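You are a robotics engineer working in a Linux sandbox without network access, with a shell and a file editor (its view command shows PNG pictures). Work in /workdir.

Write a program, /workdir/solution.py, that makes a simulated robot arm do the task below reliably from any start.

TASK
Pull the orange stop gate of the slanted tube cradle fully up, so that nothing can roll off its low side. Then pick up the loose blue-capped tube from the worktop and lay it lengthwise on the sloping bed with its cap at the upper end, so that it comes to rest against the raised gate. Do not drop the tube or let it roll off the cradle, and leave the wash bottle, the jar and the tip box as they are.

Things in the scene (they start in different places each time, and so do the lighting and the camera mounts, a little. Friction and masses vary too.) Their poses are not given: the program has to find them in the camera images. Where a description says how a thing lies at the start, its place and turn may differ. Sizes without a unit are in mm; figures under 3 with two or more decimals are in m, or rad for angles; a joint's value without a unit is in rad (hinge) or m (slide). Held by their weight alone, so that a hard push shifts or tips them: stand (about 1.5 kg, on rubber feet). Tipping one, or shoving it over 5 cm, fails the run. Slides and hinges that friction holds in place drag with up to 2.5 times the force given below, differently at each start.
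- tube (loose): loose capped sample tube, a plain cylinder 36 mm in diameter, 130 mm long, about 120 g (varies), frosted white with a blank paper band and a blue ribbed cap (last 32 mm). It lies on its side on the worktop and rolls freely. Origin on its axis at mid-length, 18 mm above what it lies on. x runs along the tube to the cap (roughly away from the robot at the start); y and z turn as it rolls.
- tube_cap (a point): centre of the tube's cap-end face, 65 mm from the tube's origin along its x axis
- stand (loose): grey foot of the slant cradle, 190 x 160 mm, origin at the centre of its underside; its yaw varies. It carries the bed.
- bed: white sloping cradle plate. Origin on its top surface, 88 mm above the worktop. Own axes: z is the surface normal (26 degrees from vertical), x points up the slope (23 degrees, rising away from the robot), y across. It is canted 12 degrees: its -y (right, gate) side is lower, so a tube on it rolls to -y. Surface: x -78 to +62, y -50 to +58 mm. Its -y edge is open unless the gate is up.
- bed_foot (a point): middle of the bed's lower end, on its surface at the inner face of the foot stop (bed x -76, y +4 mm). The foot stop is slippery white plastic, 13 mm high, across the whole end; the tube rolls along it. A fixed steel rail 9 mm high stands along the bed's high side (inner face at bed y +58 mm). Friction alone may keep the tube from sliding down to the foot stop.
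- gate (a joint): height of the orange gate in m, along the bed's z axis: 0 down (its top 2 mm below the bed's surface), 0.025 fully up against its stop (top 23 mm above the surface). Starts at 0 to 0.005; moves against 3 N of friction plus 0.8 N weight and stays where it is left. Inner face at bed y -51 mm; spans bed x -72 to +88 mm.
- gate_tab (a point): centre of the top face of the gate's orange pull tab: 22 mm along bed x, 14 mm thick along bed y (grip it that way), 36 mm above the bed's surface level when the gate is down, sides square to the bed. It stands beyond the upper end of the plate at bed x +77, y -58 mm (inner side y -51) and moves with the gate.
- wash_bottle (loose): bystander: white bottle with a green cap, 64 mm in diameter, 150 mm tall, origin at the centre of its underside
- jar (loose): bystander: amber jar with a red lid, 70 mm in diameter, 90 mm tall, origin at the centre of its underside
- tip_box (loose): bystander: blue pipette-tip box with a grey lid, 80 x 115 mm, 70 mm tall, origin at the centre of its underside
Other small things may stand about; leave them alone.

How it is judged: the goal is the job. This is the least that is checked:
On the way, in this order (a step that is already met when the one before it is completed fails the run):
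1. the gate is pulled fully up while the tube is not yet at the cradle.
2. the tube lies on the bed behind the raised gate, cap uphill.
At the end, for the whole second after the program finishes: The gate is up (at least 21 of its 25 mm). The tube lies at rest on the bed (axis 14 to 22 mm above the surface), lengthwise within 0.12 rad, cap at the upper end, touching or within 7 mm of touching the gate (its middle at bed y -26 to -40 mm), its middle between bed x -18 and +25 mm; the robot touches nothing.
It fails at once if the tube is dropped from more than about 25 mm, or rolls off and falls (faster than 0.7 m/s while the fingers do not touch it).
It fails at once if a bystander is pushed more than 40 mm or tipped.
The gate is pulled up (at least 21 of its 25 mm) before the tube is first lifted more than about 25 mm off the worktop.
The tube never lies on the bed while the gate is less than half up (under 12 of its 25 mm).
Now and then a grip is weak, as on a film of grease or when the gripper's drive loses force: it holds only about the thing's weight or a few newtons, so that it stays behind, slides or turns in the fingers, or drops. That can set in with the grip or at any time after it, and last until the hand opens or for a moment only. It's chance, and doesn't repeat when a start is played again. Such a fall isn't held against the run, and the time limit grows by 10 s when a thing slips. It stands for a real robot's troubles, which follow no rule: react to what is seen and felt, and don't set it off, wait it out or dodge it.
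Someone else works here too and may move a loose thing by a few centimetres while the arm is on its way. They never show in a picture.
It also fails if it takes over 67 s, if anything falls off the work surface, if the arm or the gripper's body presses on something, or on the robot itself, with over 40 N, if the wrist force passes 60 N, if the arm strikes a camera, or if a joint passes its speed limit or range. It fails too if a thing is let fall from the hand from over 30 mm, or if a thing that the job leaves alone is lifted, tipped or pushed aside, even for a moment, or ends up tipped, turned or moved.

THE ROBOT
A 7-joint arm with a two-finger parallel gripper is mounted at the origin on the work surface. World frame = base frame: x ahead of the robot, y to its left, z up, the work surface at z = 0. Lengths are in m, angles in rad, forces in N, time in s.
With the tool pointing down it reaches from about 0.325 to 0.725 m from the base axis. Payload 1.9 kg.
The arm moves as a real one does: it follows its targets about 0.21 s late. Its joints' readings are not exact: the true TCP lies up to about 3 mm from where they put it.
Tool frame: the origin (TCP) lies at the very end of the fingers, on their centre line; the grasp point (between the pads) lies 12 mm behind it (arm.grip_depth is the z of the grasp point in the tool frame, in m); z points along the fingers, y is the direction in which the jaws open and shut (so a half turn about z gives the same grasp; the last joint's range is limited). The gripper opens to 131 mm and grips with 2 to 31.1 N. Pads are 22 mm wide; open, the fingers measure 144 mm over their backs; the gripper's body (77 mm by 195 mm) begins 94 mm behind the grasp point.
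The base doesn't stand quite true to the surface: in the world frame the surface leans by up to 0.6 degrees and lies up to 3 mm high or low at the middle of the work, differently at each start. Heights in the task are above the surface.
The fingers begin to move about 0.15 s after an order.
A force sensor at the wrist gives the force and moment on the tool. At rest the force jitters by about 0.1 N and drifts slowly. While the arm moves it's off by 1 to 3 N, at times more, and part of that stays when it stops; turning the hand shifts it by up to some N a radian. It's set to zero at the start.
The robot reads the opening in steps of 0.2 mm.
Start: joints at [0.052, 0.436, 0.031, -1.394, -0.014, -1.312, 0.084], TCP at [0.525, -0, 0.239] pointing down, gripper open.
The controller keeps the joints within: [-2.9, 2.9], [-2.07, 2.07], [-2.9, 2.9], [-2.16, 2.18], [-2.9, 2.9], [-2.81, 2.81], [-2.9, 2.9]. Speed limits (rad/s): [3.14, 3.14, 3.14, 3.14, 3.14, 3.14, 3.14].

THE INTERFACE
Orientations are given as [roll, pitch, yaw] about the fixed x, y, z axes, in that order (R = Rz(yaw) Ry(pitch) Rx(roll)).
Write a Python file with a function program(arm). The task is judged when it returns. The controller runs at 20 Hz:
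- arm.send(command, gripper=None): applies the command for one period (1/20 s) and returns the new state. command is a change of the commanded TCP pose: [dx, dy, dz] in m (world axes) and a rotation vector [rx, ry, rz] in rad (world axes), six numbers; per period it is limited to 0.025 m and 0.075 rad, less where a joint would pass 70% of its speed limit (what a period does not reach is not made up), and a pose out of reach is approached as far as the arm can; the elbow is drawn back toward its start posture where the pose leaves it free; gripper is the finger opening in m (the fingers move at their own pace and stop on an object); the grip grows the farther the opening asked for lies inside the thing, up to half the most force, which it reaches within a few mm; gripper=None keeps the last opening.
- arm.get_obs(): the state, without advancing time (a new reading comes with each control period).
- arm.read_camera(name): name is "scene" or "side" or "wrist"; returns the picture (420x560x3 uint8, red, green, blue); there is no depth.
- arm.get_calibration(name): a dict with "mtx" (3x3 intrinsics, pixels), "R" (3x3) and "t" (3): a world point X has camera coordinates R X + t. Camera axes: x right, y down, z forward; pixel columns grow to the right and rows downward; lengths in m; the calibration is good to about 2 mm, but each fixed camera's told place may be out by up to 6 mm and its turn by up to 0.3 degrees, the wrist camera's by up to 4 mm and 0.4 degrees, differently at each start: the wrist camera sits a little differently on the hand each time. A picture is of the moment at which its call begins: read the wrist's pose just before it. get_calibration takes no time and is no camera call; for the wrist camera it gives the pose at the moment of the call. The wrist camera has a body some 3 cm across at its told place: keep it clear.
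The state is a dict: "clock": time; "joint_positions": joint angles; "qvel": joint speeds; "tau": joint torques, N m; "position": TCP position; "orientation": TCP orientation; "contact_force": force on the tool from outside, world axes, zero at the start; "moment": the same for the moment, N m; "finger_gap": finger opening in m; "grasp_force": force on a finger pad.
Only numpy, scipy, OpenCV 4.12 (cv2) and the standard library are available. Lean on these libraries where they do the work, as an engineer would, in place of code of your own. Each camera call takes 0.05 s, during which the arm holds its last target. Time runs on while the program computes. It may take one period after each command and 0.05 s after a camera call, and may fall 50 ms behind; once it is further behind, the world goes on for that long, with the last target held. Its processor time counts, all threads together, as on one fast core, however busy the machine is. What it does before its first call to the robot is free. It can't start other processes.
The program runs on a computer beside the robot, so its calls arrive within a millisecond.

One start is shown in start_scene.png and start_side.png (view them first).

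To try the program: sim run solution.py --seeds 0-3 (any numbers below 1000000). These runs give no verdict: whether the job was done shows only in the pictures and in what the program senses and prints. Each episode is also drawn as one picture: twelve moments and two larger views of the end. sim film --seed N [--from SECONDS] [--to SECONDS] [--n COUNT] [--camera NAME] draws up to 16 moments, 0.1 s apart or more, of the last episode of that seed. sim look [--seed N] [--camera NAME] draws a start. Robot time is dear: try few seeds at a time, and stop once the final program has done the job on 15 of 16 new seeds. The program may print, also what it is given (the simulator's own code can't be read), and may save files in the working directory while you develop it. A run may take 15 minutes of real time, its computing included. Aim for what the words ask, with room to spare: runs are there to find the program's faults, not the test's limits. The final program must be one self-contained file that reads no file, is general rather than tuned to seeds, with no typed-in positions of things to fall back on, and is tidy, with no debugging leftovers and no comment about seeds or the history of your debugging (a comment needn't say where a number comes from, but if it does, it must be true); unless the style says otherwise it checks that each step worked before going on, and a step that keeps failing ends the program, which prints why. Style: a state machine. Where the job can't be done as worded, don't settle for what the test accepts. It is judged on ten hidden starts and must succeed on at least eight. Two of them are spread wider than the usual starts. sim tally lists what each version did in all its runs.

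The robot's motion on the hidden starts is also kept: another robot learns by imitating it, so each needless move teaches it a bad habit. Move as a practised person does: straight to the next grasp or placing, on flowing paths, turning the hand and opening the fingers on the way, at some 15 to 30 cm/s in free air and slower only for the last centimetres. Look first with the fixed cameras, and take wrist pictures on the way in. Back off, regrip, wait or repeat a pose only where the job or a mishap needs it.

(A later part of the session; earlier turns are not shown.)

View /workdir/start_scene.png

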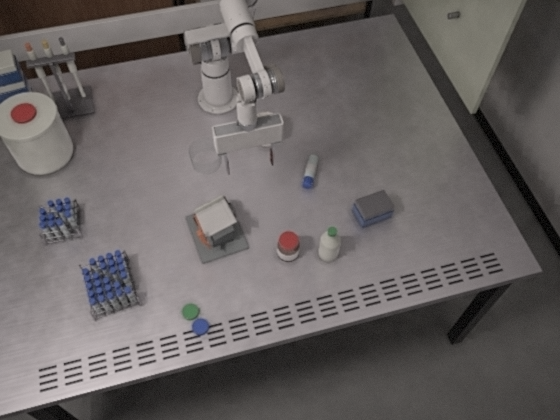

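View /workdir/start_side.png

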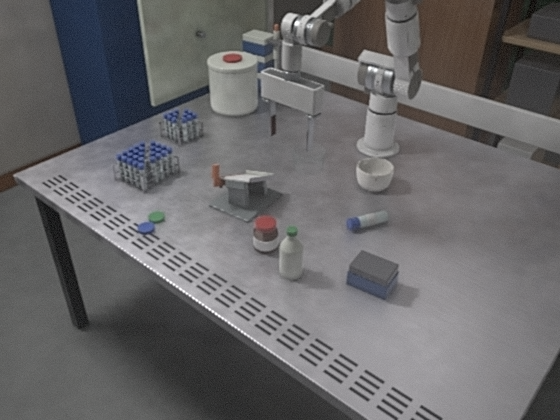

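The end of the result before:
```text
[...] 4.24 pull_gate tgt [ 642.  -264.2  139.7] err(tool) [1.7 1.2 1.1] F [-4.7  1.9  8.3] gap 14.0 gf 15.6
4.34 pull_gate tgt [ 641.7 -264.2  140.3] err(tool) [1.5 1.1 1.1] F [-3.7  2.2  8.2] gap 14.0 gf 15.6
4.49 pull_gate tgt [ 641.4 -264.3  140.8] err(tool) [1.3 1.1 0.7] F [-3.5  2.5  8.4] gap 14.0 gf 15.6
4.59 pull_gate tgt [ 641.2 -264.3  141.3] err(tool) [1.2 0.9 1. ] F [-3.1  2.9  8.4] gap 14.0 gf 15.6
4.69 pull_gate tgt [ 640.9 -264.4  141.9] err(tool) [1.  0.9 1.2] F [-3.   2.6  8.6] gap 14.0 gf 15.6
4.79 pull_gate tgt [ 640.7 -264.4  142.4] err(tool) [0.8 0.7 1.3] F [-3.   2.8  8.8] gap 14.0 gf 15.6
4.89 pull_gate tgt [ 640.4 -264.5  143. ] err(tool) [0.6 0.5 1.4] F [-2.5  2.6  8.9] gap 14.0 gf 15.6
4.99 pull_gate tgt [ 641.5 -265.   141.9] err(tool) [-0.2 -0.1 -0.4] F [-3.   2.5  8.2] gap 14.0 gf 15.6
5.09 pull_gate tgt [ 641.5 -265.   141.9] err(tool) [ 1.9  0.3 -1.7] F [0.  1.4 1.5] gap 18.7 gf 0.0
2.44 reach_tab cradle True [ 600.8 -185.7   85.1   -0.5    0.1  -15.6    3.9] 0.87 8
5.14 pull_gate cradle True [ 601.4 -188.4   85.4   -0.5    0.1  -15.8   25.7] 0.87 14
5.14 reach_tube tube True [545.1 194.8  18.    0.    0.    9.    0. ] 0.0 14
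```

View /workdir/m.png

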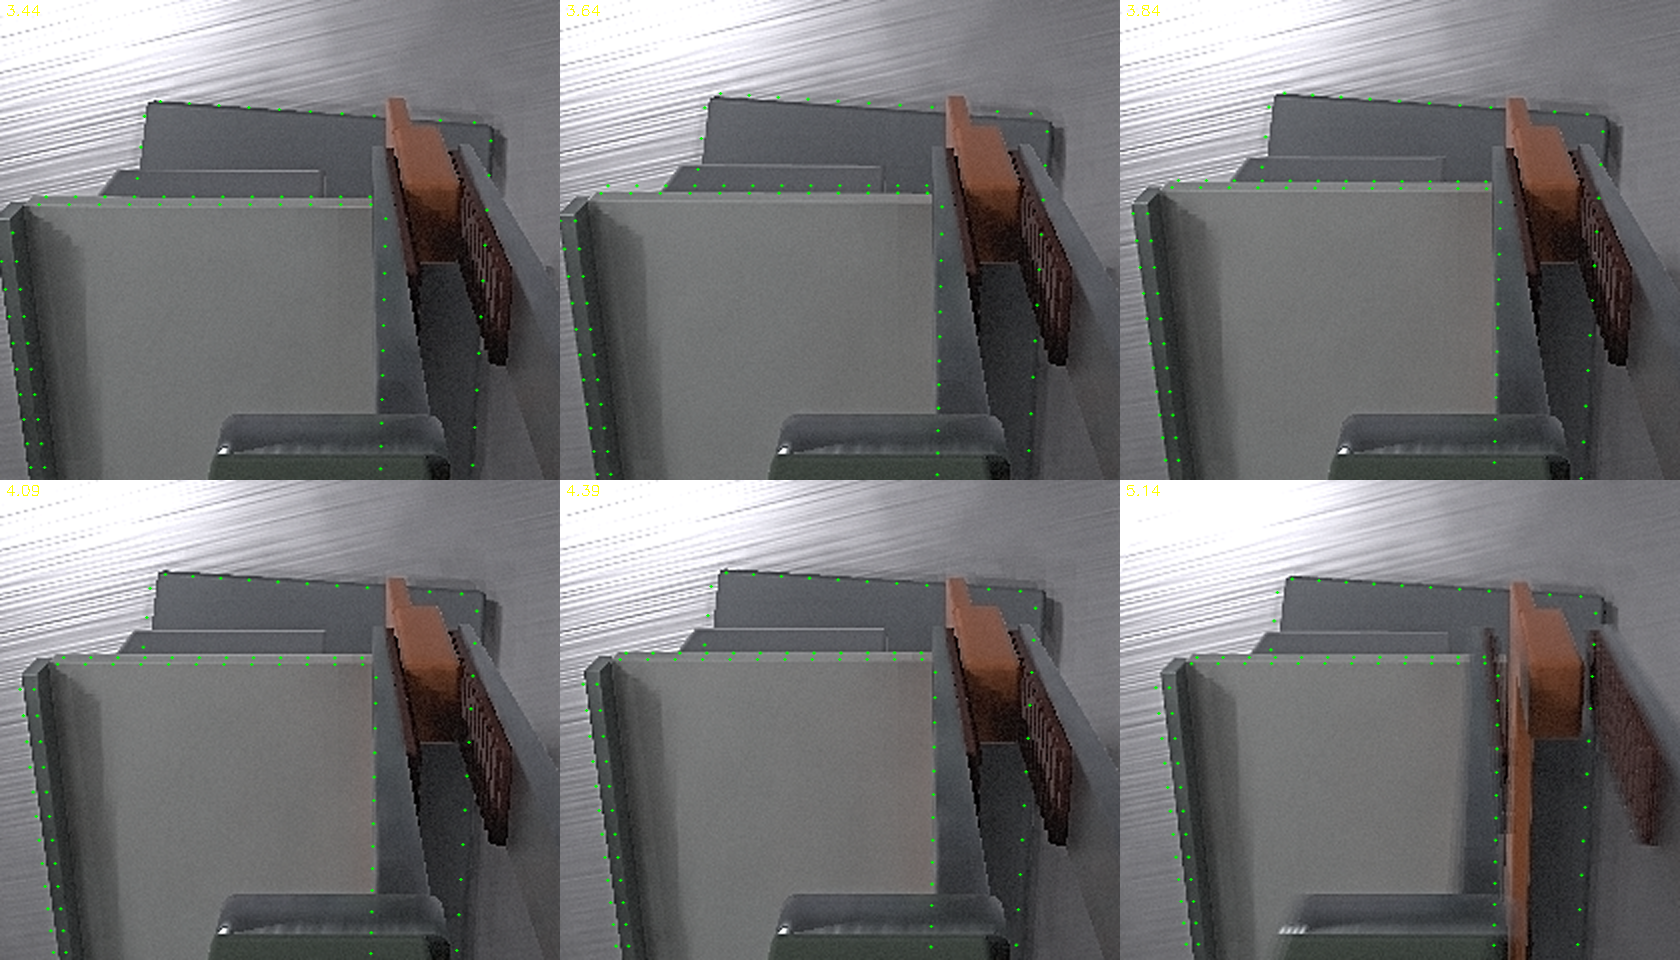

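```bash
cd /workdir && wc -l solution.py && sed -n 1,420p solution.py
```

```bash
cd /workdir && sed -n 420,800p solution.py
```

```bash
cd /workdir && sed -n 800,1200p solution.py; cat harness.py; cat summ.py
```

```text
1080 solution.py
"""Raise the stop gate of the slant cradle, then lay the capped tube on its bed.

The cradle and the tube are found by fitting their outlines to the pictures: roughly
in the fixed cameras, then closely in wrist pictures taken while the arm moves.
A thing's pose is the vector [x, y, z, roll, pitch, yaw, gate height] in m and rad;
a hand pose is the pair (position, axes). The job itself is the state machine in Job.
"""
from collections import Counter
from copy import copy
from functools import cached_property
from itertools import product

import cv2
import numpy as np
from scipy.interpolate import BSpline
from scipy.spatial.transform import Rotation as Rot

cv2.setNumThreads(1)

MM = 1e-3
DEG = np.pi / 180
EX, EY, EZ = np.eye(3)
PITCH, YAW, GATE = 4, 5, 6
HAND_DOWN = np.diag([1.0, -1.0, -1.0])
START_POSE = np.array([0.525, 0.0, 0.239]), HAND_DOWN

# The things
BED_TILT = Rot.from_euler("xyz", [12 * DEG, -23 * DEG, 0]).as_matrix()
BED_HEIGHT = 88 * MM
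GATE_TRAVEL = 25 * MM
TAB_TOP = np.array([77, -58, 36]) * MM
TAB_THICKNESS = 14 * MM
TUBE_RADIUS = 18 * MM
# The wash bottle and the jar: their top's colour and height, and (height, radius) rings in mm
TALL_BYSTANDERS = [("green", 142 * MM, ((60, 32), (100, 32), (120, 26), (150, 18))),
                   ("red", 85 * MM, ((30, 35), (60, 35), (90, 35)))]

# Grips
TAB_OPENING = 38 * MM
TAB_DEPTH = 23 * MM         # of the fingertips below the tab's top
TUBE_OPENING = 64 * MM
TUBE_DEPTH = 11 * MM        # of the fingertips past the tube's axis
NARROW_OPENING = 41 * MM    # frees the tube, yet fits between it and the gate
SQUEEZE = 9 * MM            # asked for inside a thing, for the full grip force
FIRM_GRIP = 8.0
LAY_POINT = np.array([-4, -20, 19.5]) * MM   # just above the bed, with a finger's room at the gate
PULL_LEAN = 5 * MM          # uphill as the pull sets in, so that the stand does not rock back
GATE_UP = 22 * MM           # as measured in a picture

# Motion
PERIOD = 0.05
CRUISE_SPEED = 0.27
ACCELERATION = 0.7
TURN_SPEED = 0.85
TWIST_SPEED = 1.25          # of the last joint; the controller drops what is too fast for it
MAX_TWIST = 2.7             # of the hand from the direction of reach, for the last joint's range
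WATCH_RANGE = 0.2           # wrist pictures are taken this far before the last straight
SMEAR_SPEED = 0.06          # pictures taken faster than this are smeared, and trusted less
BUMP_FORCE = 14.0
MARGIN = 15 * MM
MAX_TRIES = 4


# ---------------------------------------------------------------- geometry

def norm(v):
    return float(np.linalg.norm(v))


def unit(v):
    return v / (np.linalg.norm(v, axis=-1, keepdims=True) + 1e-12)


def limited(v, length):
    return v * min(1.0, length / (norm(v) + 1e-12))


def across(v, axis):
    return v - (v @ axis) * axis


def ease(s):
    s = np.clip(s, 0, 1)
    return s * s * (3 - 2 * s)


def rpy(angles):
    return Rot.from_euler("xyz", angles).as_matrix()


def turn(rotvec):
    return Rot.from_rotvec(rotvec).as_matrix()


def turn_between(start, end):
    return Rot.from_matrix(end @ start.T).as_rotvec()


def hand_angles(pose):
    """Roll, pitch and yaw from pointing down, with the yaw within half a turn of the reach."""
    angles = Rot.from_matrix(pose[1] @ HAND_DOWN).as_euler("xyz")
    reach = np.arctan2(pose[0][1], pose[0][0])
    angles[2] = reach + np.clip((angles[2] - reach + np.pi) % (2 * np.pi) - np.pi, -MAX_TWIST, MAX_TWIST)
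    return angles


def tube_pose(centre, direction):
    return np.r_[centre, 0, -np.arcsin(direction[2]), np.arctan2(direction[1], direction[0]), 0]


def box(x, y, z):
    """Lowest and highest corner, in m, of a box whose ranges are given in mm."""
    return np.sort(np.array([x, y, z], float), axis=1).T * MM


def corners(bounds):
    return np.array(list(product(*bounds.T)))


def along_lines(lines, spacing):
    """Points (m) and tangents spread along line segments given in mm."""
    points, tangents = [], []
    for a, b in np.array(lines, float):
        count = max(2, int(norm(b - a) / spacing))
        points.append(np.linspace(a, b, 2 * count + 1)[1::2] * MM)
        tangents.append(np.tile(unit(b - a), (count, 1)))
    return np.concatenate(points), np.concatenate(tangents)


def ring(points):
    return list(zip(points, np.roll(points, 1, axis=0)))


def behind_boxes(points, eye, boxes):
    """Which points the boxes hide from the eye (all in the same frame)."""
    hits = (np.array(boxes)[:, :, None] - eye) / (points - eye + 1e-9)
    enter, leave = hits.min(1).max(-1), hits.max(1).min(-1)
    return ((enter < leave - 0.002) & (enter < 0.995)).any(0)


def distance_to_boxes(points, boxes):
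    return min(np.linalg.norm(points - np.clip(points, *b), axis=1).min() for b in boxes)


def grid(reach, step):
    """Level offsets within a circle."""
    ticks = np.arange(-round(reach / step), round(reach / step) + 1) * step
    offsets = np.array(list(product(ticks, ticks, [0])))
    return offsets[np.linalg.norm(offsets, axis=1) <= reach + step / 2]


def varied(pose, index, degrees):
    """Copies of the pose with one of its angles changed."""
    return [pose + np.eye(len(pose))[index] * d * DEG for d in degrees]


def spread(xyz, angles, gate=0.01):
    """Covariance of a pose from its standard deviations in mm and degrees."""
    return np.diag(np.r_[np.multiply(xyz, MM), np.multiply(angles, DEG), gate * MM] ** 2)


# ---------------------------------------------------------------- pictures

def lookup(image, pixels):
    """Image values at an array of pixels; zero outside the image."""
    return cv2.remap(image, pixels.astype(np.float32), None, cv2.INTER_LINEAR)


class View:
    """One picture with its camera, and the maps that are read from it."""

    def __init__(self, image, calibration, shift=0.0, blur=1.0):
        R = np.array(calibration["R"])
        self.image = image
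        self.eye = shift - R.T @ calibration["t"]
        self.matrix = np.array(calibration["mtx"]) @ R
        self.blur = blur
        self.trust = 1.0
        self.clear = np.zeros(image.shape[:2], np.uint8)
        self.clear[4:-4, 4:-4] = 1

    def in_frame(self, origin, axes):
        view = copy(self)
        view.eye, view.matrix = (self.eye - origin) @ axes, self.matrix @ axes
        return view

    def project(self, points):
        h = (points - self.eye) @ self.matrix.T
        return h[..., :2] / np.maximum(h[..., 2:], MM)

    def ignore(self, points):
        """Leave out the part of the picture that a convex body with these corners covers."""
        hull = cv2.convexHull(self.project(points).round().astype(np.int32))
        cv2.fillConvexPoly(self.clear, hull, 0)

    def sees(self, pixels):
        return lookup(self.clear, pixels[None])[0] > 0

    @cached_property
    def balanced(self):
        """Colour planes, scaled so that the worktop is grey."""
        grey = np.median(self.image[::12, ::12].reshape(-1, 3), axis=0) + 1
        planes = cv2.split(cv2.GaussianBlur(self.image, (3, 3), 0.8))
        return [p * np.float32(grey.mean() / g) for p, g in zip(planes, grey)]

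    @cached_property
    def orange(self):
        r, g, b = self.balanced
        hue = (g - b) / np.maximum(r - b, 1)
        chroma = np.clip((r - b) / (r + g + b + 30) / 0.15, 0, 1)
        return chroma * np.clip(1.3 - 4.5 * np.abs(hue - 0.35), 0, 1) * self.clear

    @cached_property
    def blue(self):
        r, g, b = self.balanced
        return np.clip((b - np.maximum(r, g)) / (r + g + b + 30) / 0.07 - 0.1, 0, 1) * self.clear

    @cached_property
    def green(self):
        r, g, b = self.balanced
        return np.clip((g - np.maximum(r, b)) / (r + g + b + 30) / 0.05 - 0.1, 0, 1)

    @cached_property
    def red(self):
        r, g, b = self.balanced
        return np.clip((r - g - 2 * np.abs(g - b)) / (r + g + b + 30) / 0.12 - 0.15, 0, 1) * self.clear

    @cached_property
    def edge_field(self):
        """Edge direction as (cos, sin) of the doubled gradient angle, fading with the contrast."""
        grey = cv2.GaussianBlur(cv2.log(sum(self.balanced) + 30), (0, 0), self.blur)
        gx, gy = cv2.Sobel(grey, -1, 1, 0), cv2.Sobel(grey, -1, 0, 1)
        gain = self.clear / (gx * gx + gy * gy + np.float32(0.2 / self.blur) ** 2)
        field = cv2.merge([(gx * gx - gy * gy) * gain, 2 * gx * gy * gain])
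        return cv2.GaussianBlur(field, (0, 0), 0.7 * self.blur)

    def edge_profiles(self, pixels, normals, offsets):
        """Colour contrast at the offsets along each normal, compressed so that faint edges count."""
        steps = np.append(offsets - 0.5, offsets[-1] + 0.5)
        line = pixels[:, None] + steps[:, None] * normals[:, None]
        beside = normals[:, None, ::-1] * [1, -1]
        colour = np.mean([lookup(self.image, line + k * beside) for k in range(-2, 3)], axis=0)
        change = np.diff(colour, axis=1) / (colour.mean((1, 2), keepdims=True) + 20)
        light = change.mean(2, keepdims=True)
        contrast = light[..., 0] ** 2 + 3 * ((change - light) ** 2).sum(2)
        return contrast / np.sqrt(1 + contrast / 0.006) * lookup(self.clear, line[:, 1:])


# ---------------------------------------------------------------- shapes

def flagged(points, moves=0):
    return np.column_stack([points, np.full(len(points), moves)])


class Shape:
    """An outline. Its local points have a fourth column: 1 for those that move with the gate."""

    tilt = np.eye(3)

    def axes(self, pose):
        return rpy(pose[3:6]) @ self.tilt

    def place(self, pose, local):
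        return pose[:3] + (local[:, :3] + local[:, 3:] * pose[GATE] * EZ) @ self.axes(pose).T

    def local(self, pose, point):
        return (point - pose[:3]) @ self.axes(pose)

    def edges_in(self, view, pose):
        """Local edge points that face the camera, their pixels and their image normals."""
        points, tangents = self.edges(self.local(pose, view.eye), pose)
        world = self.place(pose, points)
        pixels = view.project(world)
        heading = unit(view.project(world + MM * tangents @ self.axes(pose).T) - pixels)
        return points, pixels, heading[:, ::-1] * [1, -1]

    def share_in(self, view, pose):
        """The share in sight of the outline or of the coloured part, whichever is less."""
        marks, weights = self.marks(self.local(pose, view.eye))
        coloured = view.project(self.place(pose, marks[weights > 0]))
        return min(view.sees(self.edges_in(view, pose)[1]).mean(), 1.3 * view.sees(coloured).mean())

    def colour_match(self, view, pose):
        """How well the coloured part is where the pose puts it; 1 at best."""
        points, weights = self.marks(self.local(pose, view.eye))
        pixels = view.project(self.place(pose, points))
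        values = lookup(getattr(view, self.colour), pixels[None])[0]
        return values @ weights / max(weights[(weights > 0) & view.sees(pixels)].sum(), 0.3)


class Cradle(Shape):
    """The cradle, in the bed's frame."""

    colour = "orange"
    colour_centre = TAB_TOP - 22 * MM * EZ
    tilt = BED_TILT
    BED_LINES = [((62, -50, 0), (62, 58, 0)), ((62, -50, -5.4), (62, 58, -5.4)),
                 ((-76, -50, 0), (-76, 58, 0)), ((-76, -50, 0), (62, -50, 0)),
                 ((-76, 58, 9), (62, 58, 9)), ((-76, 62.4, 9), (62, 62.4, 9)),
                 ((-76, -50, 13), (-76, 58, 13)), ((-82, -50, 13), (-82, 58, 13))]
    STAND_CORNERS = [(94.7 * i, 79.7 * j, -82.5) for i, j in ((1, 1), (1, -1), (-1, -1), (-1, 1))]
    GATE_LINES = [((-72, -51, -2), (66, -51, -2)), ((-72, -56.7, -2), (66, -56.7, -2))]
    TAB_CORNERS = [(66.3, -51.3), (87.4, -51.3), (87.4, -64.4), (66.3, -64.4)]     # bevelled
    ORANGE_LINES = [((-70, -54, -2), (60, -54, -2)), ((72, -58, -2), (72, -58, 36)),
                    ((82, -58, -2), (82, -58, 36))]
    BED_BOXES = [box((-80, 62), (-50, 62), (-5.4, 0)), box((-76, 62), (58, 62), (0, 9)),
                 box((-82, -76), (-50, 62), (0, 13))]
    GATE_BOXES = [box((-72, 87.4), (-56.7, -51), (-34, -2)),
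                  box((66.3, 87.4), (-64.4, -51.3), (-2, 35.5))]

    def __init__(self):
        stand = np.array(self.STAND_CORNERS) @ BED_TILT
        tab_top = [(x, y, 35.5) for x, y in self.TAB_CORNERS]
        tab_sides = [((x, y, 0), (x, y, 35.5)) for x, y in self.TAB_CORNERS]
        parts = [(self.BED_LINES, 9, 0), (ring(stand), 14, 0),
                 (self.GATE_LINES, 8, 1), (ring(tab_top) + tab_sides, 5, 1)]
        samples = [(*along_lines(lines, spacing), moves) for lines, spacing, moves in parts]
        self.points = np.concatenate([flagged(p, moves) for p, _, moves in samples])
        self.tangents = np.concatenate([t for _, t, _ in samples])
        self.painted = flagged(along_lines(self.ORANGE_LINES, 8)[0], 1)

    def edges(self, eye, pose):
        lift = pose[GATE] * EZ
        boxes = self.BED_BOXES + [b + lift for b in self.GATE_BOXES]
        shown = ~behind_boxes(self.points[:, :3] + self.points[:, 3:] * lift, eye, boxes)
        return self.points[shown], self.tangents[shown]

    def marks(self, eye):
        return self.painted, np.full(len(self.painted), 1 / len(self.painted))


class Tube(Shape):
    colour = "blue"
    colour_centre = 49 * MM * EX
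    BOUNDS = box((-65, 65), (-18, 18), (-18, 18))
    RIMS = np.array([(64.1, 17.6, 1.1), (32.4, 17.7, 1.1), (-64.2, 14.6, 0.7)])   # x, radius, half arc
    STATIONS = np.r_[-56:30:6, 36:64:4]
    BLUE = list(product((39, 49, 59), (-11, 0, 11), (12,)))
    NOT_BLUE = [*product((-20, 10, 22), (-8, 8), (14,)), *product((39, 59), (-30, 30), (0,)),
                (92, -8, 0), (92, 8, 0)]

    def edges(self, eye, pose):
        """Both flanks as seen from the eye, and what shows of the cap's rims and the rounded foot."""
        facing = np.arctan2(eye[2], eye[1])
        half = np.arccos(TUBE_RADIUS / max(norm(eye[1:]), 2 * TUBE_RADIUS))
        flanks = [(x, 17.7, facing + side * half) for side in (-1, 1) for x in self.STATIONS]
        rims = [(x, r, facing + a) for x, r, arc in self.RIMS for a in np.linspace(-arc, arc, 9)]
        if eye[0] > 75 * MM:
            rims += [(x, r - 1, a + np.pi) for x, r, a in rims[:9]]
        x, radius, angle = np.array(flanks + rims).T
        outward = np.column_stack([0 * x, np.cos(angle), np.sin(angle)])
        tangents = np.cross(EX, outward)
        tangents[:len(flanks)] = EX
        return flagged((np.outer(x, EX) + radius[:, None] * outward) * MM), tangents

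    def marks(self, eye):
        """The cap is blue; the body and the ground round the cap are not."""
        toward = unit(across(eye, EX))
        frame = np.array([EX, np.cross(EX, toward), toward]) * MM
        counts = [len(self.BLUE), len(self.NOT_BLUE)]
        weights = np.repeat(np.divide([1, -2], counts), counts)
        return flagged(np.array(self.BLUE + self.NOT_BLUE) @ frame), weights


class Pads(Shape):
    """Outline of the wide open finger pads in the tool frame, as the wrist camera sees them."""

    def __init__(self, gap):
        lines = []
        for side in (-1, 1):
            face, back = side * gap / 2 / MM, side * (gap / 2 / MM + 1.5)
            lines += [((10.4, back, -4), (10.4, back, -62)), ((-10.4, face, -4), (-10.4, face, -62)),
                      ((-8, face, -2), (8, face, -2)), ((-8, back, -65.5), (8, back, -65.5))]
        points, self.tangents = along_lines(lines, 2)
        self.points = flagged(points)

    def edges(self, eye, pose):
        return self.points, self.tangents


CRADLE, TUBE = Cradle(), Tube()


# ---------------------------------------------------------------- fitting

def search(shape, views, poses, offsets):
    """The best of the poses, each tried at all the offsets, and its score."""
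    def read(view, image, pose, local):
        h = ((shape.place(pose, local) - view.eye) @ view.matrix.T).astype(np.float32)
        moves = (offsets @ view.matrix.T).astype(np.float32)
        u, v, depth = (h[:, i] + moves[:, i, None] for i in range(3))
        depth = np.maximum(depth, MM)
        return cv2.remap(image, u / depth, v / depth, cv2.INTER_LINEAR)

    best, best_score = None, -np.inf
    for pose in poses:
        scores = np.zeros(len(offsets))
        for view in views:
            points, _, normals = shape.edges_in(view, pose)
            nx, ny = normals[::2].T
            field = read(view, view.edge_field, pose, points[::2])
            scores += (field[..., 0] * (nx * nx - ny * ny) + field[..., 1] * 2 * nx * ny).mean(1)
            marks, weights = shape.marks(shape.local(pose, view.eye))
            scores += 0.5 * read(view, getattr(view, shape.colour), pose, marks) @ weights
        if scores.max() > best_score:
            best, best_score = pose + np.pad(offsets[scores.argmax()], (0, 4)), scores.max()
    return best, best_score


def refine(shape, view, pose, covariance, rounds=((4, 3, 2), (1.5, 1, 1))):
    """Pull the outline onto the nearest edges, in ever narrower windows (pixels).

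    Returns the pose, its covariance, and the share of the outline in sight that lies on an edge.
    """
    expected, prior = pose, np.linalg.inv(covariance)
    for widths in rounds:
        points, pixels, normals = shape.edges_in(view, pose)
        seen = view.sees(pixels)
        if seen.sum() < 0.3 * len(seen):
            return expected, covariance, 0.0
```

```text
            return expected, covariance, 0.0
        points, pixels, normals = points[seen], pixels[seen], normals[seen]
        nudged = [view.project(shape.place(pose + 1e-5 * d, points)) for d in np.eye(len(pose))]
        jacobian = ((np.array(nudged) - pixels) * normals).sum(2).T / 1e-5
        offsets = np.arange(-1.0, 6 * widths[0]) - 3 * widths[0] + 1
        contrast = view.edge_profiles(pixels, normals, offsets)
        step = np.zeros(len(pose))
        for width in np.repeat(widths, 3):
            pull = contrast * np.exp(-0.5 * ((offsets - (jacobian @ step)[:, None]) / width) ** 2)
            total = pull.sum(1) + 1e-9
            weighted = jacobian.T * total / (total + 0.004) * view.trust / (1 + width ** 2)
            information = weighted @ jacobian + prior
            step = np.linalg.solve(information, weighted @ (pull @ offsets / total)
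                                   + prior @ (expected - pose))
        pose = pose + step
    off_edge = pull @ offsets / total - jacobian @ step
    on_edge = total / (total + 0.001) * np.exp(-0.5 * (off_edge / 0.7) ** 2)
    return pose, np.linalg.inv(information), float(on_edge.mean())


def coloured_spots(views, colour, height, count):
    """Places at this height where the cameras see a spot of the colour, best first."""
    x, y = np.mgrid[0.15:0.85:0.005, -0.6:0.6:0.005]
    places = np.dstack([x, y, np.full_like(x, height)])
    votes = np.zeros(x.shape)
    for view in views:
        image, around = getattr(view, colour), int(30 * view.blur ** 2)
        spots = cv2.GaussianBlur(image, (0, 0), 2 * view.blur) - cv2.blur(image, (around, around))
        votes += np.sqrt(np.maximum(lookup(spots, view.project(places)) - 0.02, 0))
    votes[np.hypot(x, y) > 0.86] = 0
    peaks = (votes == cv2.dilate(votes, np.ones((13, 13)))) & (votes > max(0.35 * votes.max(), 0.2))
    return places[peaks][np.argsort(-votes[peaks])[:count]]


def locate(shape, views, level_pose, yaws, spots):
    """Find a thing anywhere on the worktop by trying it at the best spots of its colour."""
    turned = varied(level_pose, YAW, yaws)
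    centres = [shape.place(pose, flagged([shape.colour_centre]))[0] for pose in turned]
    best, best_score = None, 0.0
    for spot in coloured_spots(views, shape.colour, centres[0][2], spots):
        poses = [pose + np.pad(spot - centre, (0, 4)) for pose, centre in zip(turned, centres)]
        pose, score = search(shape, views, poses, grid(20 * MM, 4 * MM))
        if score > best_score:
            best, best_score = pose, score
    if best is None:
        return None, 0.0
    return search(shape, views, varied(best, YAW, range(-6, 7, 3)), grid(6 * MM, 2 * MM))


CRADLE_DOUBT = spread([10, 10, 3], [0.4, 0.4, 5], 2)
LYING_DOUBT = spread([10, 10, 3], [0.01, 0.4, 8])
FALLEN_DOUBT = spread([10, 10, 6], [0.01, 4, 8])
HELD_DOUBT = spread([8, 1, 4], [0.01, 5, 0.4])


class Track:
    """The running estimate of a thing's pose, kept up from wrist pictures."""

    GOOD_FIT = 0.62

    def __init__(self, shape, pose, doubt, angle=YAW, turns=range(-12, 13, 6),
                 offsets=grid(60 * MM, 4 * MM)):
        self.shape, self.pose = shape, pose
        self.doubt = self.covariance = doubt
        self.drift = doubt * 0.1 ** 2 + spread([0, 0, 0.6], [0.08] * 3)
        self.angle, self.turns, self.offsets = angle, turns, offsets
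        self.fit = 0.0

    def fitted(self, view, pose, covariance):
        pose, covariance, fit = refine(self.shape, view, pose, covariance)
        return pose, covariance, fit if self.shape.colour_match(view, pose) > 0.5 else 0.0

    def accept(self, pose, covariance, fit):
        if fit >= self.GOOD_FIT:
            self.pose, self.covariance, self.fit = pose, covariance, fit
        return fit >= self.GOOD_FIT

    def update(self, view):
        """Follow the thing, or its new place if it has been moved. Returns whether it was seen."""
        if self.shape.share_in(view, self.pose) < 0.35:
            return False
        followed = self.fitted(view, self.pose, self.covariance + self.drift)
        guess, _ = search(self.shape, [view], varied(self.pose, self.angle, self.turns), self.offsets)
        fresh = self.fitted(view, guess, self.doubt)
        moved = fresh[2] > max(followed[2], self.GOOD_FIT) + 0.05
        return self.accept(*(fresh if moved and self.shape.share_in(view, fresh[0]) > 0.5 else followed))

    def with_gate(self, height, doubt):
        """The pose and its covariance, with the gate put at a height."""
        covariance = np.pad(self.covariance[:GATE, :GATE], (0, 1))
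        covariance[GATE, GATE] = doubt ** 2
        return np.r_[self.pose[:GATE], height], covariance

    def fix_gate(self, height):
        self.pose, self.covariance = self.with_gate(height, 0.3 * MM)

    def update_gate(self, view):
        """Measure the gate's height anew. Returns whether the cradle was seen."""
        nudged = spread([2, 2, 0.7], [0.2, 0.2, 0.5])
        guesses = [self.with_gate(height, 4 * MM) for height in np.linspace(0, GATE_TRAVEL, 6)]
        fits = [self.fitted(view, pose, covariance + nudged) for pose, covariance in guesses]
        return self.accept(*max(fits, key=lambda fit: fit[2]))


# ---------------------------------------------------------------- the arm

class Mishap(Exception):
    """A step did not work: why, and the state that deals with it."""

    def __init__(self, why, next_state=None):
        super().__init__(why)
        self.next_state = next_state


class Route:
    """A timed path: straight out along the fingers, over an arch, and straight in along them.

    `leave` and `enter` are the lengths of the straight parts; `lift` makes the arch higher.
    """

    BASIS = BSpline([0, 0, 0, 1, 1, 2, 2, 3, 3, 4, 4, 4], np.eye(9), 2)
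    U = np.linspace(0, 4, 241)

    def __init__(self, start, goal, leave, enter, lift=0.0):
        self.start, self.start_angles = start, hand_angles(start)
        angle = norm(hand_angles(goal) - self.start_angles)
        away, back = start[0] - goal[0], -goal[1][:, 2]
        span = norm(across(away, back)) + 0.03 * angle
        if span < 7 * MM:
            self.leave = self.rise = 0.0
            self.enter = self.entry = np.clip(away @ back / 2, 0, enter)
        else:
            self.leave, self.enter = leave, enter
            self.entry = enter + min(0.5 * span, 55 * MM) + lift
            self.rise = max(leave + min(0.3 * span, 1.5 * leave) + lift,
                            (away - self.entry * back)[2] / start[1][2, 2])

        points = self.BASIS(self.U) @ self.controls(goal)
        steps = np.linalg.norm(np.diff(points, axis=0), axis=1) + 1e-9
        self.done = np.r_[0, np.cumsum(steps)]
        self.length = self.done[-1]
        arch = max(self.length - self.leave - 1.3 * self.enter, MM)
        self.turned = ease((self.done - self.leave) / arch)

        angles = self.start_angles + np.outer(self.turned, hand_angles(goal) - self.start_angles)
        wrist = points + 0.3 * rpy(angles)[:, :, 2]
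        twist = angles[:, 2] - 1.4 * np.arctan2(wrist[:, 1], wrist[:, 0])    # about the last joint's angle
        bend = np.linalg.norm(np.gradient(unit(np.diff(points, axis=0)), axis=0), axis=1) / steps
        speed = np.minimum.reduce([
            np.minimum(CRUISE_SPEED, 0.028 + 3.6 * (self.length - self.done[1:])),
            TURN_SPEED * steps / (angle * np.diff(self.turned) + 1e-12),
            TWIST_SPEED * steps / (np.abs(np.diff(twist)) + 1e-12),
            np.maximum(np.sqrt(1.5 * ACCELERATION / (bend + 1e-6)), 0.05)])
        middle = self.done[1:] - steps / 2
        reachable = speed ** 2 + 2 * ACCELERATION * np.abs(middle[:, None] - middle)
        speed = np.sqrt(np.minimum(reachable.min(1), 2 * ACCELERATION * middle))
        self.times = np.r_[0, np.cumsum(steps / speed)]
        self.duration = self.times[-1]

    def controls(self, goal):
        out = self.start[0] - np.outer([0, self.leave / 2, self.leave, self.rise], self.start[1][:, 2])
        back = goal[0] - np.outer([self.entry, self.enter, self.enter / 2, 0], goal[1][:, 2])
        return np.vstack([out, (out[-1] + back[0]) / 2, back])

    def distance(self, time):
        return np.interp(time, self.times, self.done)

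    def pose(self, time, goal):
        position = self.BASIS(np.interp(time, self.times, self.U)) @ self.controls(goal)
        share = np.interp(time, self.times, self.turned)
        angles = (1 - share) * self.start_angles + share * hand_angles(goal)
        return position, rpy(angles) @ HAND_DOWN

    def arch_poses(self, goal):
        """Poses along the part of the path that is meant to be in free air."""
        distances = np.arange(self.leave + 30 * MM, self.length - self.enter - 30 * MM, 25 * MM)
        return [self.pose(time, goal) for time in np.interp(distances, self.done, self.times)]


class Hand:
    """The arm's commanded pose, its senses and its basic moves."""

    def __init__(self, arm):
        self.arm = arm
        self.state = arm.get_obs()
        # The first reading includes the servos' sag, so it is not quite the commanded pose.
        self.target = START_POSE if norm(self.pose[0] - START_POSE[0]) < 8 * MM else self.pose
        self.velocity = np.zeros(3)
        self.camera_shift = np.zeros(3)

    @property
    def pose(self):
        return np.array(self.state["position"]), rpy(self.state["orientation"])

    @property
    def gap(self):
        return self.state["finger_gap"]

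    @property
    def force(self):
        return np.array(self.state["contact_force"])

    def holds(self, width):
        return abs(self.gap - width) < 4 * MM

    def fixed_views(self):
        return [View(self.arm.read_camera(name), self.arm.get_calibration(name))
                for name in ("scene", "side")]

    def wrist_view(self, masked=True):
        """A wrist picture; self.pose is then the hand's pose at the moment it was taken."""
        self.state = self.arm.get_obs()
        calibration = self.arm.get_calibration("wrist")
        view = View(self.arm.read_camera("wrist"), calibration, self.pose[1] @ self.camera_shift, blur=2.0)
        view.trust = 1 / (1 + (norm(self.velocity @ self.pose[1] * [1, 1, 0.4]) / SMEAR_SPEED) ** 2)
        if masked:
            self.mask_fingers(view)
        return view

    def mask_fingers(self, view):
        tool_view, face = view.in_frame(*self.pose), self.gap / 2 / MM
        for side in (-1, 1):
            tip = box((-12, 12), (side * (face - 1), side * (face + 7.5)), (0, 1))
            root = box((-13, 13), (side * (face - 1), side * (face + 13)), (-105, -104))
            tool_view.ignore(np.vstack([corners(tip), corners(root)]))
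        view.clear[-22:] = 0

    def calibrate_camera(self):
        """Correct the wrist camera's place from where it shows the pads; returns that picture."""
        view = self.wrist_view(masked=False)
        tool_view = view.in_frame(*self.pose)
        tool_view.image = np.log(view.image + np.float32(12)) * 60 - 140
        offset, _, _ = refine(Pads(self.gap), tool_view, np.zeros(7), spread([3] * 3, [0.01] * 3),
                              rounds=((8, 6, 4), (3, 2), (2, 1), (1, 1)))
        self.camera_shift = self.camera_shift - offset[:3]
        view.eye = view.eye - self.pose[1] @ offset[:3]
        self.mask_fingers(view)
        return view

    def step(self, pose=None, opening=None):
        """One control period toward the pose."""
        position, axes = pose or self.target
        shift = limited(position - self.target[0], 0.018)
        spin = limited(turn_between(self.target[1], axes), 0.05)
        self.target = self.target[0] + shift, turn(spin) @ self.target[1]
        before, self.state = self.state, self.arm.send(np.r_[shift, spin], opening)
        elapsed = max(self.state["clock"] - before["clock"], PERIOD)
        self.velocity = np.subtract(self.state["position"], before["position"]) / elapsed

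    def hold(self, periods, pose=None, opening=None):
        for _ in range(periods):
            self.step(pose, opening)

    def halt(self):
        """Stop where the arm is, not where its leading target has got to."""
        self.hold(6, self.pose)

    def follow(self, route, goal, watch, opening=None, grasp_width=None):
        """Follow the route to goal(), which watch() keeps up to date from pictures on the way.

        The hand enters the last straight only while watch() reports seeing the goal, and
        backs out of it if the goal jumps. Returns False if the goal could not be seen.
        """
        aim, rest_force = goal(), self.force
        time, pace, unseen = 0.0, 1.0, 0
        for tick in range(int(route.duration / PERIOD) + 100):
            wanted = goal()
            shift, spin = wanted[0] - aim[0], turn_between(aim[1], wanted[1])
            miss = norm(shift) + 0.04 * norm(spin)
            room = route.length - route.enter - route.distance(time)
            blind = unseen > 0 and 0 < room < 25 * MM
            if blind and unseen > 5 and pace < 0.01:
                return False
            if room < 0 and time > 0 and norm(across(shift, aim[1][:, 2])) > 8 * MM:
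                pace += 0.6 * (-1 - pace)
            else:
                go = not blind and miss < 8 * MM + 0.5 * max(room - 15 * MM, 0)
                pace += 0.5 * (go - pace)
                aim = aim[0] + limited(0.35 * shift, 8 * MM), turn(limited(0.35 * spin, 0.03)) @ aim[1]

            time = max(time + pace * PERIOD, 0.0)
            self.step(route.pose(time, aim), opening if route.distance(time) >= route.leave else None)
            if norm(self.force - rest_force) > BUMP_FORCE:
                self.hold(6, route.pose(max(time - 0.5, 0.0), aim))
                raise Mishap("the hand bumped into something")
            if time >= route.duration or (grasp_width and not self.holds(grasp_width)):
                return True
            if tick % 4 == 3 and room < WATCH_RANGE:
                unseen = 0 if watch() else unseen + 1
        raise Mishap("the goal does not keep still")

    def arrive(self, goal):
        """Let the lagging arm come close to the goal."""
        goal = goal[0], rpy(hand_angles(goal)) @ HAND_DOWN
        for tick in range(30):
            if norm(goal[0] - self.pose[0]) < 3.5 * MM:
                return
            if tick == 14 and norm(self.force) < 5:
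                self.target = self.pose     # at rest and free, so the controller has dropped some steps
            self.step(goal)
        raise Mishap("the hand does not reach its goal")

    def slide(self, offset, speed):
        """A short straight move."""
        position, axes = self.target
        count = int(1.5 * norm(offset) / speed / PERIOD) + 1
        for i in range(1, count + 1):
            self.step((position + ease(i / count) * offset, axes))

    def let_go(self, opening, enough):
        """Stop pushing or pulling, and open the fingers until the gap is enough."""
        here = self.pose[0], self.target[1]
        for _ in range(30):
            self.step(here, opening)
            if self.gap > enough:
                return
        raise Mishap("the fingers do not open")

    def grip(self, width):
        """Close on a thing, giving way sideways so as not to shove it. Returns whether it is held."""
        rest_force, firm = self.force, 0
        for _ in range(16):
            position, axes = self.target
            push = (self.force - rest_force) @ axes[:, 1]
            give = np.clip((push - np.clip(push, -2, 2)) * 0.06, -0.5, 0.5) * MM
            self.step((position + give * axes[:, 1], axes), width - SQUEEZE)
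            firm += self.holds(width) and self.state["grasp_force"] > FIRM_GRIP
            if firm == 2:
                return True
            if self.gap < width - 6 * MM:
                break
        return False

    def pull(self, stroke, rest_force):
        """Draw back along the fingers by about the stroke, until the drag rises at an end stop.

        Returns whether the stop was felt.
        """
        (origin, axes), start = self.target, self.pose[0]
        out, drags = -axes[:, 2], []
        brisk = 0.25 + stroke / 0.05
        for time in np.arange(PERIOD, brisk + 1.5, PERIOD):
            asked = max(stroke - MM, 0) * ease(time / brisk) + 6 * MM * max(time - 0.8 * brisk, 0)
            lean = PULL_LEAN * ease(time / 0.25) * (1 - ease((time - 0.35) / 0.6))
            self.step((origin + asked * out + lean * axes[:, 0], axes))
            moved, drag = (self.pose[0] - start) @ out, (rest_force - self.force) @ out
            if moved > stroke - 3 * MM and drag > max(np.median(drags or [7.0]) + 1.2, 5.0):
                return True
            if drag > BUMP_FORCE or moved > stroke + 3.5 * MM:
                break
            if 2 * MM < moved <= stroke - 3 * MM:
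                drags.append(drag)
        return False

    def touch_down(self, expected, normal):
        """Sink on until the held thing is felt to rest, which is to be just below `expected`."""
        free = []
        for _ in range(40):
            height, push = (self.pose[0] - expected) @ normal, self.force @ normal
            if len(free) > 1 and push > np.median(free) + 1.2 and height < 2 * MM:
                return True
            if height < -7 * MM or (free and push > np.median(free) + 6):
                break
            if height > 0 or len(free) < 2:
                free.append(push)
            self.step((self.target[0] - 0.3 * MM * normal, self.target[1]))
        return False


# ---------------------------------------------------------------- the job

def hand_boxes(opening):
    """The gripper's body, the wrist camera and the fingers, in the tool frame."""
    face = opening / 2 / MM
    return [box((-39, 39), (-98, 98), (-200, -106)), box((62, 98), (-40, -4), (-200, -160)),
            box((-12, 12), (face, face + 8), (-106, 0)), box((-12, 12), (-face - 8, -face), (-106, 0))]


class Job:
    """The state machine: each state is a method that returns the next one, or raises a Mishap."""
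```

```text

    GRASP_TILTS = sorted(product((0, -8, 8, -15, 15), (0, -20, 20)), key=norm)  # roll, pitch

    def __init__(self, arm):
        self.hand = Hand(arm)
        self.cradle = self.tube = self.held = None
        self.bystanders = []
        self.grasp_tilt = np.zeros(2)

    def run(self):
        state, tries = self.survey, Counter()
        while state:
            try:
                state = state()
            except Mishap as mishap:
                name = state.__name__
                tries[name] += 1
                if tries[name] == MAX_TRIES:
                    print(f"Giving up after {MAX_TRIES} tries at {name}: {mishap}.")
                    return
                print(f"{name}: {mishap}; trying again.")
                state = mishap.next_state or state
        print("Done: the tube rests against the raised gate, cap uphill.")

    # ---- states

    def survey(self):
        views = self.hand.fixed_views() + [self.hand.calibrate_camera()]
        self.cradle = self.locate_cradle(views, 2.5 * MM)
        tube, score = locate(TUBE, views, tube_pose(TUBE_RADIUS * EZ, EX), range(-96, 97, 12), 6)
        if score < 0.8:
            raise Mishap("the tube is not to be seen")
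        self.tube = Track(TUBE, tube, LYING_DOUBT)
        self.bystanders = [spot * [1, 1, 0] + MM * np.array([r * np.cos(a), r * np.sin(a), z])
                           for colour, height, rings in TALL_BYSTANDERS
                           for spot in coloured_spots(views, colour, height, 1)
                           for z, r in rings for a in np.arange(12) * 30 * DEG]
        return self.reach_tab

    def reach_tab(self):
        if not self.travel(self.tab_grasp, 36 * MM, self.watch_cradle, TAB_OPENING):
            raise Mishap("the cradle is not where it was", self.find_cradle)
        self.hand.arrive(self.tab_grasp())
        return self.pull_gate

    def pull_gate(self):
        hand = self.hand
        rest_force, stroke = hand.force, max(GATE_TRAVEL - self.cradle.pose[GATE], 0.0)
        at_stop = hand.grip(TAB_THICKNESS) and hand.pull(stroke, rest_force)
        hand.let_go(TAB_OPENING, TAB_THICKNESS + 9 * MM)
        if not self.cradle.update_gate(hand.wrist_view()):
            raise Mishap("the gate's height cannot be made out", self.find_cradle)
        # From straight above the height is rough, so the picture need only bear out a stop that was felt.
        if self.cradle.pose[GATE] < GATE_UP - (2.5 * MM if at_stop else 0):
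            raise Mishap("the gate has stayed behind", self.reach_tab)
        if at_stop:
            self.cradle.fix_gate(GATE_TRAVEL)
        return self.return_to_bed if self.tube_on_bed() else self.reach_tube

    def reach_tube(self):
        self.choose_grasp()
        if not self.travel(self.tube_grasp, 40 * MM, self.watch_tube, TUBE_OPENING):
            raise Mishap("the tube is not where it was", self.find_tube)
        self.hand.arrive(self.tube_grasp())
        return self.grip_tube

    def grip_tube(self):
        hand = self.hand
        if not hand.grip(2 * TUBE_RADIUS):
            raise Mishap("no firm grip on the tube", self.find_tube)
        position, axes = hand.pose
        centre, direction = (self.tube.pose[:3] - position) @ axes, TUBE.axes(self.tube.pose)[:, 0] @ axes
        self.held = Track(TUBE, tube_pose(centre * [1, 0, 1], unit(direction * [1, 0, 1])), HELD_DOUBT,
                          PITCH, range(-60, 61, 15), grid(28 * MM, 4 * MM)[:, [0, 2, 1]])
        return self.carry_tube

    def carry_tube(self):
        hand = self.hand
        if not self.travel(self.lay_pose, 30 * MM, self.watch_carry):
            raise Mishap("the cradle is not where it was", self.find_cradle)
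        normal = CRADLE.axes(self.cradle.pose)[:, 2]
        resting = hand.holds(2 * TUBE_RADIUS) and hand.touch_down(self.lay_pose()[0], normal)
        if not hand.holds(2 * TUBE_RADIUS):
            hand.halt()
            raise Mishap("the tube slipped out of the fingers", self.find_tube)
        if not resting:
            hand.slide(30 * MM * normal, 0.1)
            self.watch_carry()
            raise Mishap("the tube does not come to rest on the bed")
        return self.release_tube

    def release_tube(self):
        hand = self.hand
        hand.let_go(NARROW_OPENING, NARROW_OPENING - 3 * MM)
        self.held = None
        hand.slide(70 * MM * CRADLE.axes(self.cradle.pose)[:, 2], 0.13)
        return self.check_result

    def check_result(self):
        """Look at the bed until the tube lies still there, and judge how it lies."""
        before = None
        for _ in range(10):
            view = self.hand.wrist_view()
            if not self.find_tube_on_bed(view):
                raise Mishap("the tube is not on the bed", self.find_tube)
            centre = CRADLE.local(self.cradle.pose, self.tube.pose[:3])
            if before is not None and norm((centre - before)[:2]) < 1.2 * MM:
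                break
            before = centre
            self.hand.hold(2)
        view.ignore(TUBE.place(self.tube.pose, flagged(corners(TUBE.BOUNDS))))
        if self.cradle.update_gate(view) and self.cradle.pose[GATE] < GATE_UP - 1.5 * MM:
            raise Mishap("the gate has sunk", self.reach_tab)
        x, y, z = CRADLE.local(self.cradle.pose, self.tube.pose[:3]) / MM
        uphill, sideways, _ = TUBE.axes(self.tube.pose)[:, 0] @ CRADLE.axes(self.cradle.pose)
        lengthwise = abs(np.arctan2(sideways, uphill)) < 0.09
        flat = z < (21.5 if x < -12 else 26)        # too low on the bed, it may ride on the foot stop
        if not (lengthwise and flat and -15 < x < 22 and -38 < y < -28):
            raise Mishap(f"the tube lies wrongly, at ({x:.0f}, {y:.0f}, {z:.0f}) mm on the bed",
                         self.free_tube if y < -22 else self.reach_tube)
        return None

    # ---- states that deal with mishaps

    def find_cradle(self):
        hand = self.hand
        if hand.pose[0][2] < 0.2:
            hand.slide(-50 * MM * hand.target[1][:, 2], 0.15)
        views = hand.fixed_views() + [hand.wrist_view()]
        self.cradle = self.locate_cradle(views, self.cradle.pose[GATE])
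        if self.held:
            return self.carry_tube
        if self.cradle.update(views[2]):
            self.cradle.update_gate(views[2])
        if self.cradle.pose[GATE] < GATE_UP:
            return self.reach_tab
        return self.return_to_bed if self.tube_on_bed() else self.reach_tube

    def find_tube(self):
        """Find a tube that was missed or has fallen, once it has stopped rolling."""
        hand = self.hand
        self.held = None
        hand.let_go(max(NARROW_OPENING, hand.gap), NARROW_OPENING - 3 * MM)
        before = None
        for _ in range(12):
            view = hand.wrist_view()
            if not self.tube.update(view):
                if self.cradle.update(view) and self.find_tube_on_bed(view):
                    return self.return_to_bed
                if not self.find_tube_on_worktop(hand.fixed_views() + [view]):
                    break
            if before is not None and norm(self.tube.pose[:3] - before) < 4 * MM:
                return self.return_to_bed if self.tube_on_bed() else self.reach_tube
            before = self.tube.pose[:3]
            hand.hold(3)
        else:
            raise Mishap("the tube keeps rolling")
        self.travel(lambda: START_POSE, 0.0, lambda: True)
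        raise Mishap("the tube is not to be seen")

    def return_to_bed(self):
        """Go to where the whole bed is in view."""
        bed = CRADLE.axes(self.cradle.pose)
        above = self.cradle.pose[:3] + bed @ (LAY_POINT + 60 * MM * EZ), bed @ HAND_DOWN
        self.travel(lambda: above, 0.0, lambda: self.watch_cradle() or True)
        self.hand.arrive(above)
        return self.check_result

    def free_tube(self):
        """Roll a badly lying tube off the gate with one fingertip, to get the fingers round it."""
        hand, bed = self.hand, CRADLE.axes(self.cradle.pose)
        centre = CRADLE.local(self.cradle.pose, self.tube.pose[:3])
        tips = GATE_TRAVEL + 1.5 * MM
        above = self.cradle.pose[:3] + bed @ [centre[0], centre[1], tips], bed @ HAND_DOWN
        self.travel(lambda: above, 20 * MM, lambda: True, NARROW_OPENING + 3 * MM)
        hand.arrive(above)
        hand.step(opening=NARROW_OPENING)
        aside = (LAY_POINT[1] - centre[1]) * bed[:, 1]
        hand.slide(aside, 0.04)
        hand.hold(4)
        sunk = above[0] + aside + (centre[2] - TUBE_DEPTH - tips) * bed[:, 2], above[1]
        hand.slide(sunk[0] - hand.target[0], 0.04)
        hand.arrive(sunk)
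        self.tube.pose = self.tube.pose + np.pad(aside, (0, 4))
        return self.grip_tube

    # ---- goals and paths

    def tab_grasp(self):
        pose = self.cradle.pose
        position = CRADLE.place(pose, flagged([TAB_TOP - TAB_DEPTH * EZ], 1))[0]
        return position, CRADLE.axes(pose) @ HAND_DOWN

    def tube_grasp(self):
        """A tilted hand reaches less deep, to keep its lower fingertip off the surface."""
        roll, pitch = self.grasp_tilt
        axes = TUBE.axes(self.tube.pose) @ rpy([roll, pitch, 0]) @ HAND_DOWN
        depth = TUBE_DEPTH - 30 * MM * abs(roll) - 8 * MM * abs(pitch)
        return self.tube.pose[:3] + max(depth, 4 * MM) * axes[:, 2], axes

    def lay_pose(self):
        """The hand pose that lays the tube, as it now sits in the fingers, flat on the bed."""
        bed, held = CRADLE.axes(self.cradle.pose), self.held.pose
        axes = bed @ HAND_DOWN @ turn(-np.clip(held[PITCH], -35 * DEG, 35 * DEG) * EY)
        return self.cradle.pose[:3] + bed @ LAY_POINT - axes @ held[:3], axes

    def clearance(self, poses, boxes):
        """The least distance from the boxes, at these hand poses, to the cradle and tall bystanders."""
        points = np.vstack([CRADLE.place(self.cradle.pose, CRADLE.points), *self.bystanders])
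        return min((distance_to_boxes((points - p) @ axes, boxes) for p, axes in poses), default=np.inf)

    def choose_grasp(self):
        """Take the tube with the most upright hand that has room."""
        def room(tilt):
            self.grasp_tilt = np.multiply(tilt, DEG)
            return min(self.clearance([self.tube_grasp()], hand_boxes(TUBE_OPENING)), MARGIN)

        if room(max(self.GRASP_TILTS, key=room)) < 2 * MM:
            raise Mishap("there is no room for the hand at the tube", self.find_tube)

    def travel(self, goal, enter, watch, opening=None):
        """Go to the goal over the lowest arch that has room. Returns whether the goal was seen."""
        hand = self.hand
        leave = 26 * MM if hand.target[0][2] < 0.18 else 0.0
        boxes = hand_boxes(opening or hand.gap)
        if self.held:
            tube = TUBE.place(self.held.pose, flagged(corners(TUBE.BOUNDS)))
            boxes.append(np.array([tube.min(0), tube.max(0)]))
        for lift in (0.0, 30 * MM, 60 * MM):
            route = Route(hand.target, goal(), leave, enter, lift)
            if self.clearance(route.arch_poses(goal()), boxes) > MARGIN:
                break
        return hand.follow(route, goal, watch, opening, 2 * TUBE_RADIUS if self.held else None)

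    # ---- looking

    def locate_cradle(self, views, gate):
        pose, score = locate(CRADLE, views, np.array([0, 0, BED_HEIGHT, 0, 0, 0, gate]), range(-66, 67, 6), 3)
        if score < 0.6:
            raise Mishap("the cradle is not to be seen")
        return Track(CRADLE, pose, CRADLE_DOUBT)

    def find_tube_on_worktop(self, views):
        pose, score = locate(TUBE, views, tube_pose(TUBE_RADIUS * EZ, EX), range(0, 360, 12), 6)
        if score > 1.0:
            self.tube = Track(TUBE, pose, FALLEN_DOUBT, turns=range(-30, 31, 10))
            self.tube.update(views[-1])
        return score > 1.0

    def find_tube_on_bed(self, view):
        bed = CRADLE.axes(self.cradle.pose)
        centre = self.cradle.pose[:3] + bed @ LAY_POINT
        for angles in (range(-6, 7, 6), range(0, 360, 10)):
            poses = [tube_pose(centre, bed @ turn(a * DEG * EZ)[:, 0]) for a in angles]
            guess, _ = search(TUBE, [view], poses, grid(48 * MM, 4 * MM) @ bed.T)
            tube = Track(TUBE, guess, FALLEN_DOUBT, offsets=grid(20 * MM, 4 * MM) @ bed.T)
            if tube.accept(*tube.fitted(view, guess, FALLEN_DOUBT)):
                self.tube = tube
                return True
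        return False

    def tube_on_bed(self):
        return self.tube.pose[2] > BED_HEIGHT - 20 * MM

    def watch_cradle(self):
        return self.cradle.update(self.hand.wrist_view())

    def watch_tube(self):
        return self.tube.update(self.hand.wrist_view())

    def watch_carry(self):
        view = self.hand.wrist_view()
        tool_view = view.in_frame(*self.hand.pose)
        tool_view.trust = 1.0
        self.held.update(tool_view)
        tool_view.ignore(TUBE.place(self.held.pose, flagged(corners(TUBE.BOUNDS))))
        return self.cradle.update(view)


def program(arm):
    Job(arm).run()
"""Dev wrapper: runs solution.py and records everything."""
import pickle, time, types, numpy as np
sol=types.ModuleType('sol');exec(compile(open('solution.py').read(),'solution.py','exec'),sol.__dict__)
U=np.array([1e3]*3+[1/sol.DEG]*3+[1e3])
class Rec:
    def __init__(s,arm): s.arm=arm;s.log=[];s.pics=[];s.ev=[];s.job=None;s.st='';s.fault=None
    def get_obs(s): return s.arm.get_obs()
    def get_calibration(s,n): return s.arm.get_calibration(n)
    def read_camera(s,n):
        o=s.arm.get_obs();k=s.arm.get_calibration(n);im=s.arm.read_camera(n);s.pics.append((n,o,k,im,s.st));return im
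    def send(s,c,g=None):
        if s.fault: c,g=s.fault(s,c,g)
        o=s.arm.send(c,g);s.log.append((s.st,o,s.job.hand.target,g));return o
def run(arm,fault=None,setup=None):
    r=Rec(arm);r.fault=fault
    up=sol.Track.update
    def update(t,v):
        ok=up(t,v);n=[k for k in('cradle','tube','held') if getattr(r.job,k,None) is t] or ['other']
        r.ev.append((r.pics[-1][1]['clock'],r.st,n[0],ok,t.pose*U,t.fit,len(r.pics)-1));return ok
    sol.Track.update=update
    ug=sol.Track.update_gate
    def update_gate(t,v):
        ok=ug(t,v);r.ev.append((r.pics[-1][1]['clock'],r.st,'cradle',ok,t.pose*U,t.fit,len(r.pics)-1));print('gate',ok,round(t.pose[6]*1e3,1),round(t.fit,2),end='; ');return ok
    sol.Track.update_gate=update_gate
    job=sol.Job(r);r.job=job
    def wrap(n):
        f=getattr(job,n)
        def g():
            r.st=n;line.append(f"{n}@{arm.get_obs()['clock']:.1f}");return f()
        g.__name__=n;setattr(job,n,g)
    line=[]
    for n in('survey','reach_tab','grip_tab','pull_gate','check_gate','reach_tube','grip_tube','carry_tube','lay_tube','release_tube','check_result','find_tube','free_tube','return_to_bed','find_cradle'):
        if hasattr(job,n): wrap(n)
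    if setup: setup(r,sol)
    try: job.run()
    finally:
        sol.Track.update=up;sol.Track.update_gate=ug
        if job.tube: print('tube on bed',(sol.CRADLE.local(job.cradle.pose,job.tube.pose[:3])*1e3).round(1),'angle',round(np.arccos(sol.TUBE.axes(job.tube.pose)[:,0]@sol.CRADLE.axes(job.cradle.pose)[:,0]),3),'fit',round(job.tube.fit,2),'tilt',job.grasp_tilt.round(2));r.ev.append((r.pics[-1][1]['clock'],r.st,'tube',True,job.tube.pose*U,job.tube.fit,len(r.pics)-1))
        print(' '.join(line),'end',round(arm.get_obs()['clock'],1))
        r.read_camera('wrist')
        f=f'data/r_{int(time.time()*1000)}.pk';pickle.dump((r.log,r.pics,r.ev,job.hand.camera_shift),open(f,'wb'));print(f)
def program(arm): run(arm)
from show import *
U=np.array([1e3]*3+[1/DEG]*3+[1e3])
for i in range(-int(sys.argv[1]),0):
    log,pics,ev,sh=load(i);print('---',i,'shift',sh*1e3)
    def last(st,n):
        e=[e for e in ev if e[1]==st and e[2]==n and e[3]];return e[-1][4] if e else np.zeros(7)
    print(' cradle before',last('reach_tab','cradle'),'d after pull',last('pull_gate','cradle')-last('reach_tab','cradle'),'d carry',(last('carry_tube','cradle')-last('pull_gate','cradle')))
    print(' tube',last('reach_tube','tube'),'held',last('carry_tube','held'))
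    for st,n in(('reach_tab','cradle'),('reach_tube','tube'),('carry_tube','held'),('carry_tube','cradle')):
        e=[e for e in ev if e[1]==st and e[2]==n];ok=[x for x in e if x[3]]
        j=[(round(b[0],1),(b[4]-a[4])[[0,1,2,5]].round(0).tolist()) for a,b in zip(ok,ok[1:]) if norm(a[4][:3]-b[4][:3])>5]
        print('  ',st,n,' '.join(f'{x[5]*100:.0f}' if x[3] else '-' for x in e),j or '')
    F=lambda st:np.array([o['contact_force']@t[1] for s,o,t,g in log if s==st])
    f=F('pull_gate');print(' pull Fz',' '.join(f'{x:.1f}' for x in f[:,2]),'| max xy',np.abs(f[:,:2]).max(0))
    c=[(o,t) for s,o,t,g in log if s in('carry_tube','release_tube')]
    k=len(F('carry_tube'));print(' lay Fz',' '.join(f"{(o['contact_force']@t[1])[2]:.1f}" for o,t in c[k-14:k]),'|',' '.join(f"{(o['contact_force']@t[1])[2]:.1f}" for o,t in c[k:k+6]),' Fy max in release',np.abs(F('release_tube')[:10,1]).max().round(1) if len(F('release_tube')) else '')
```

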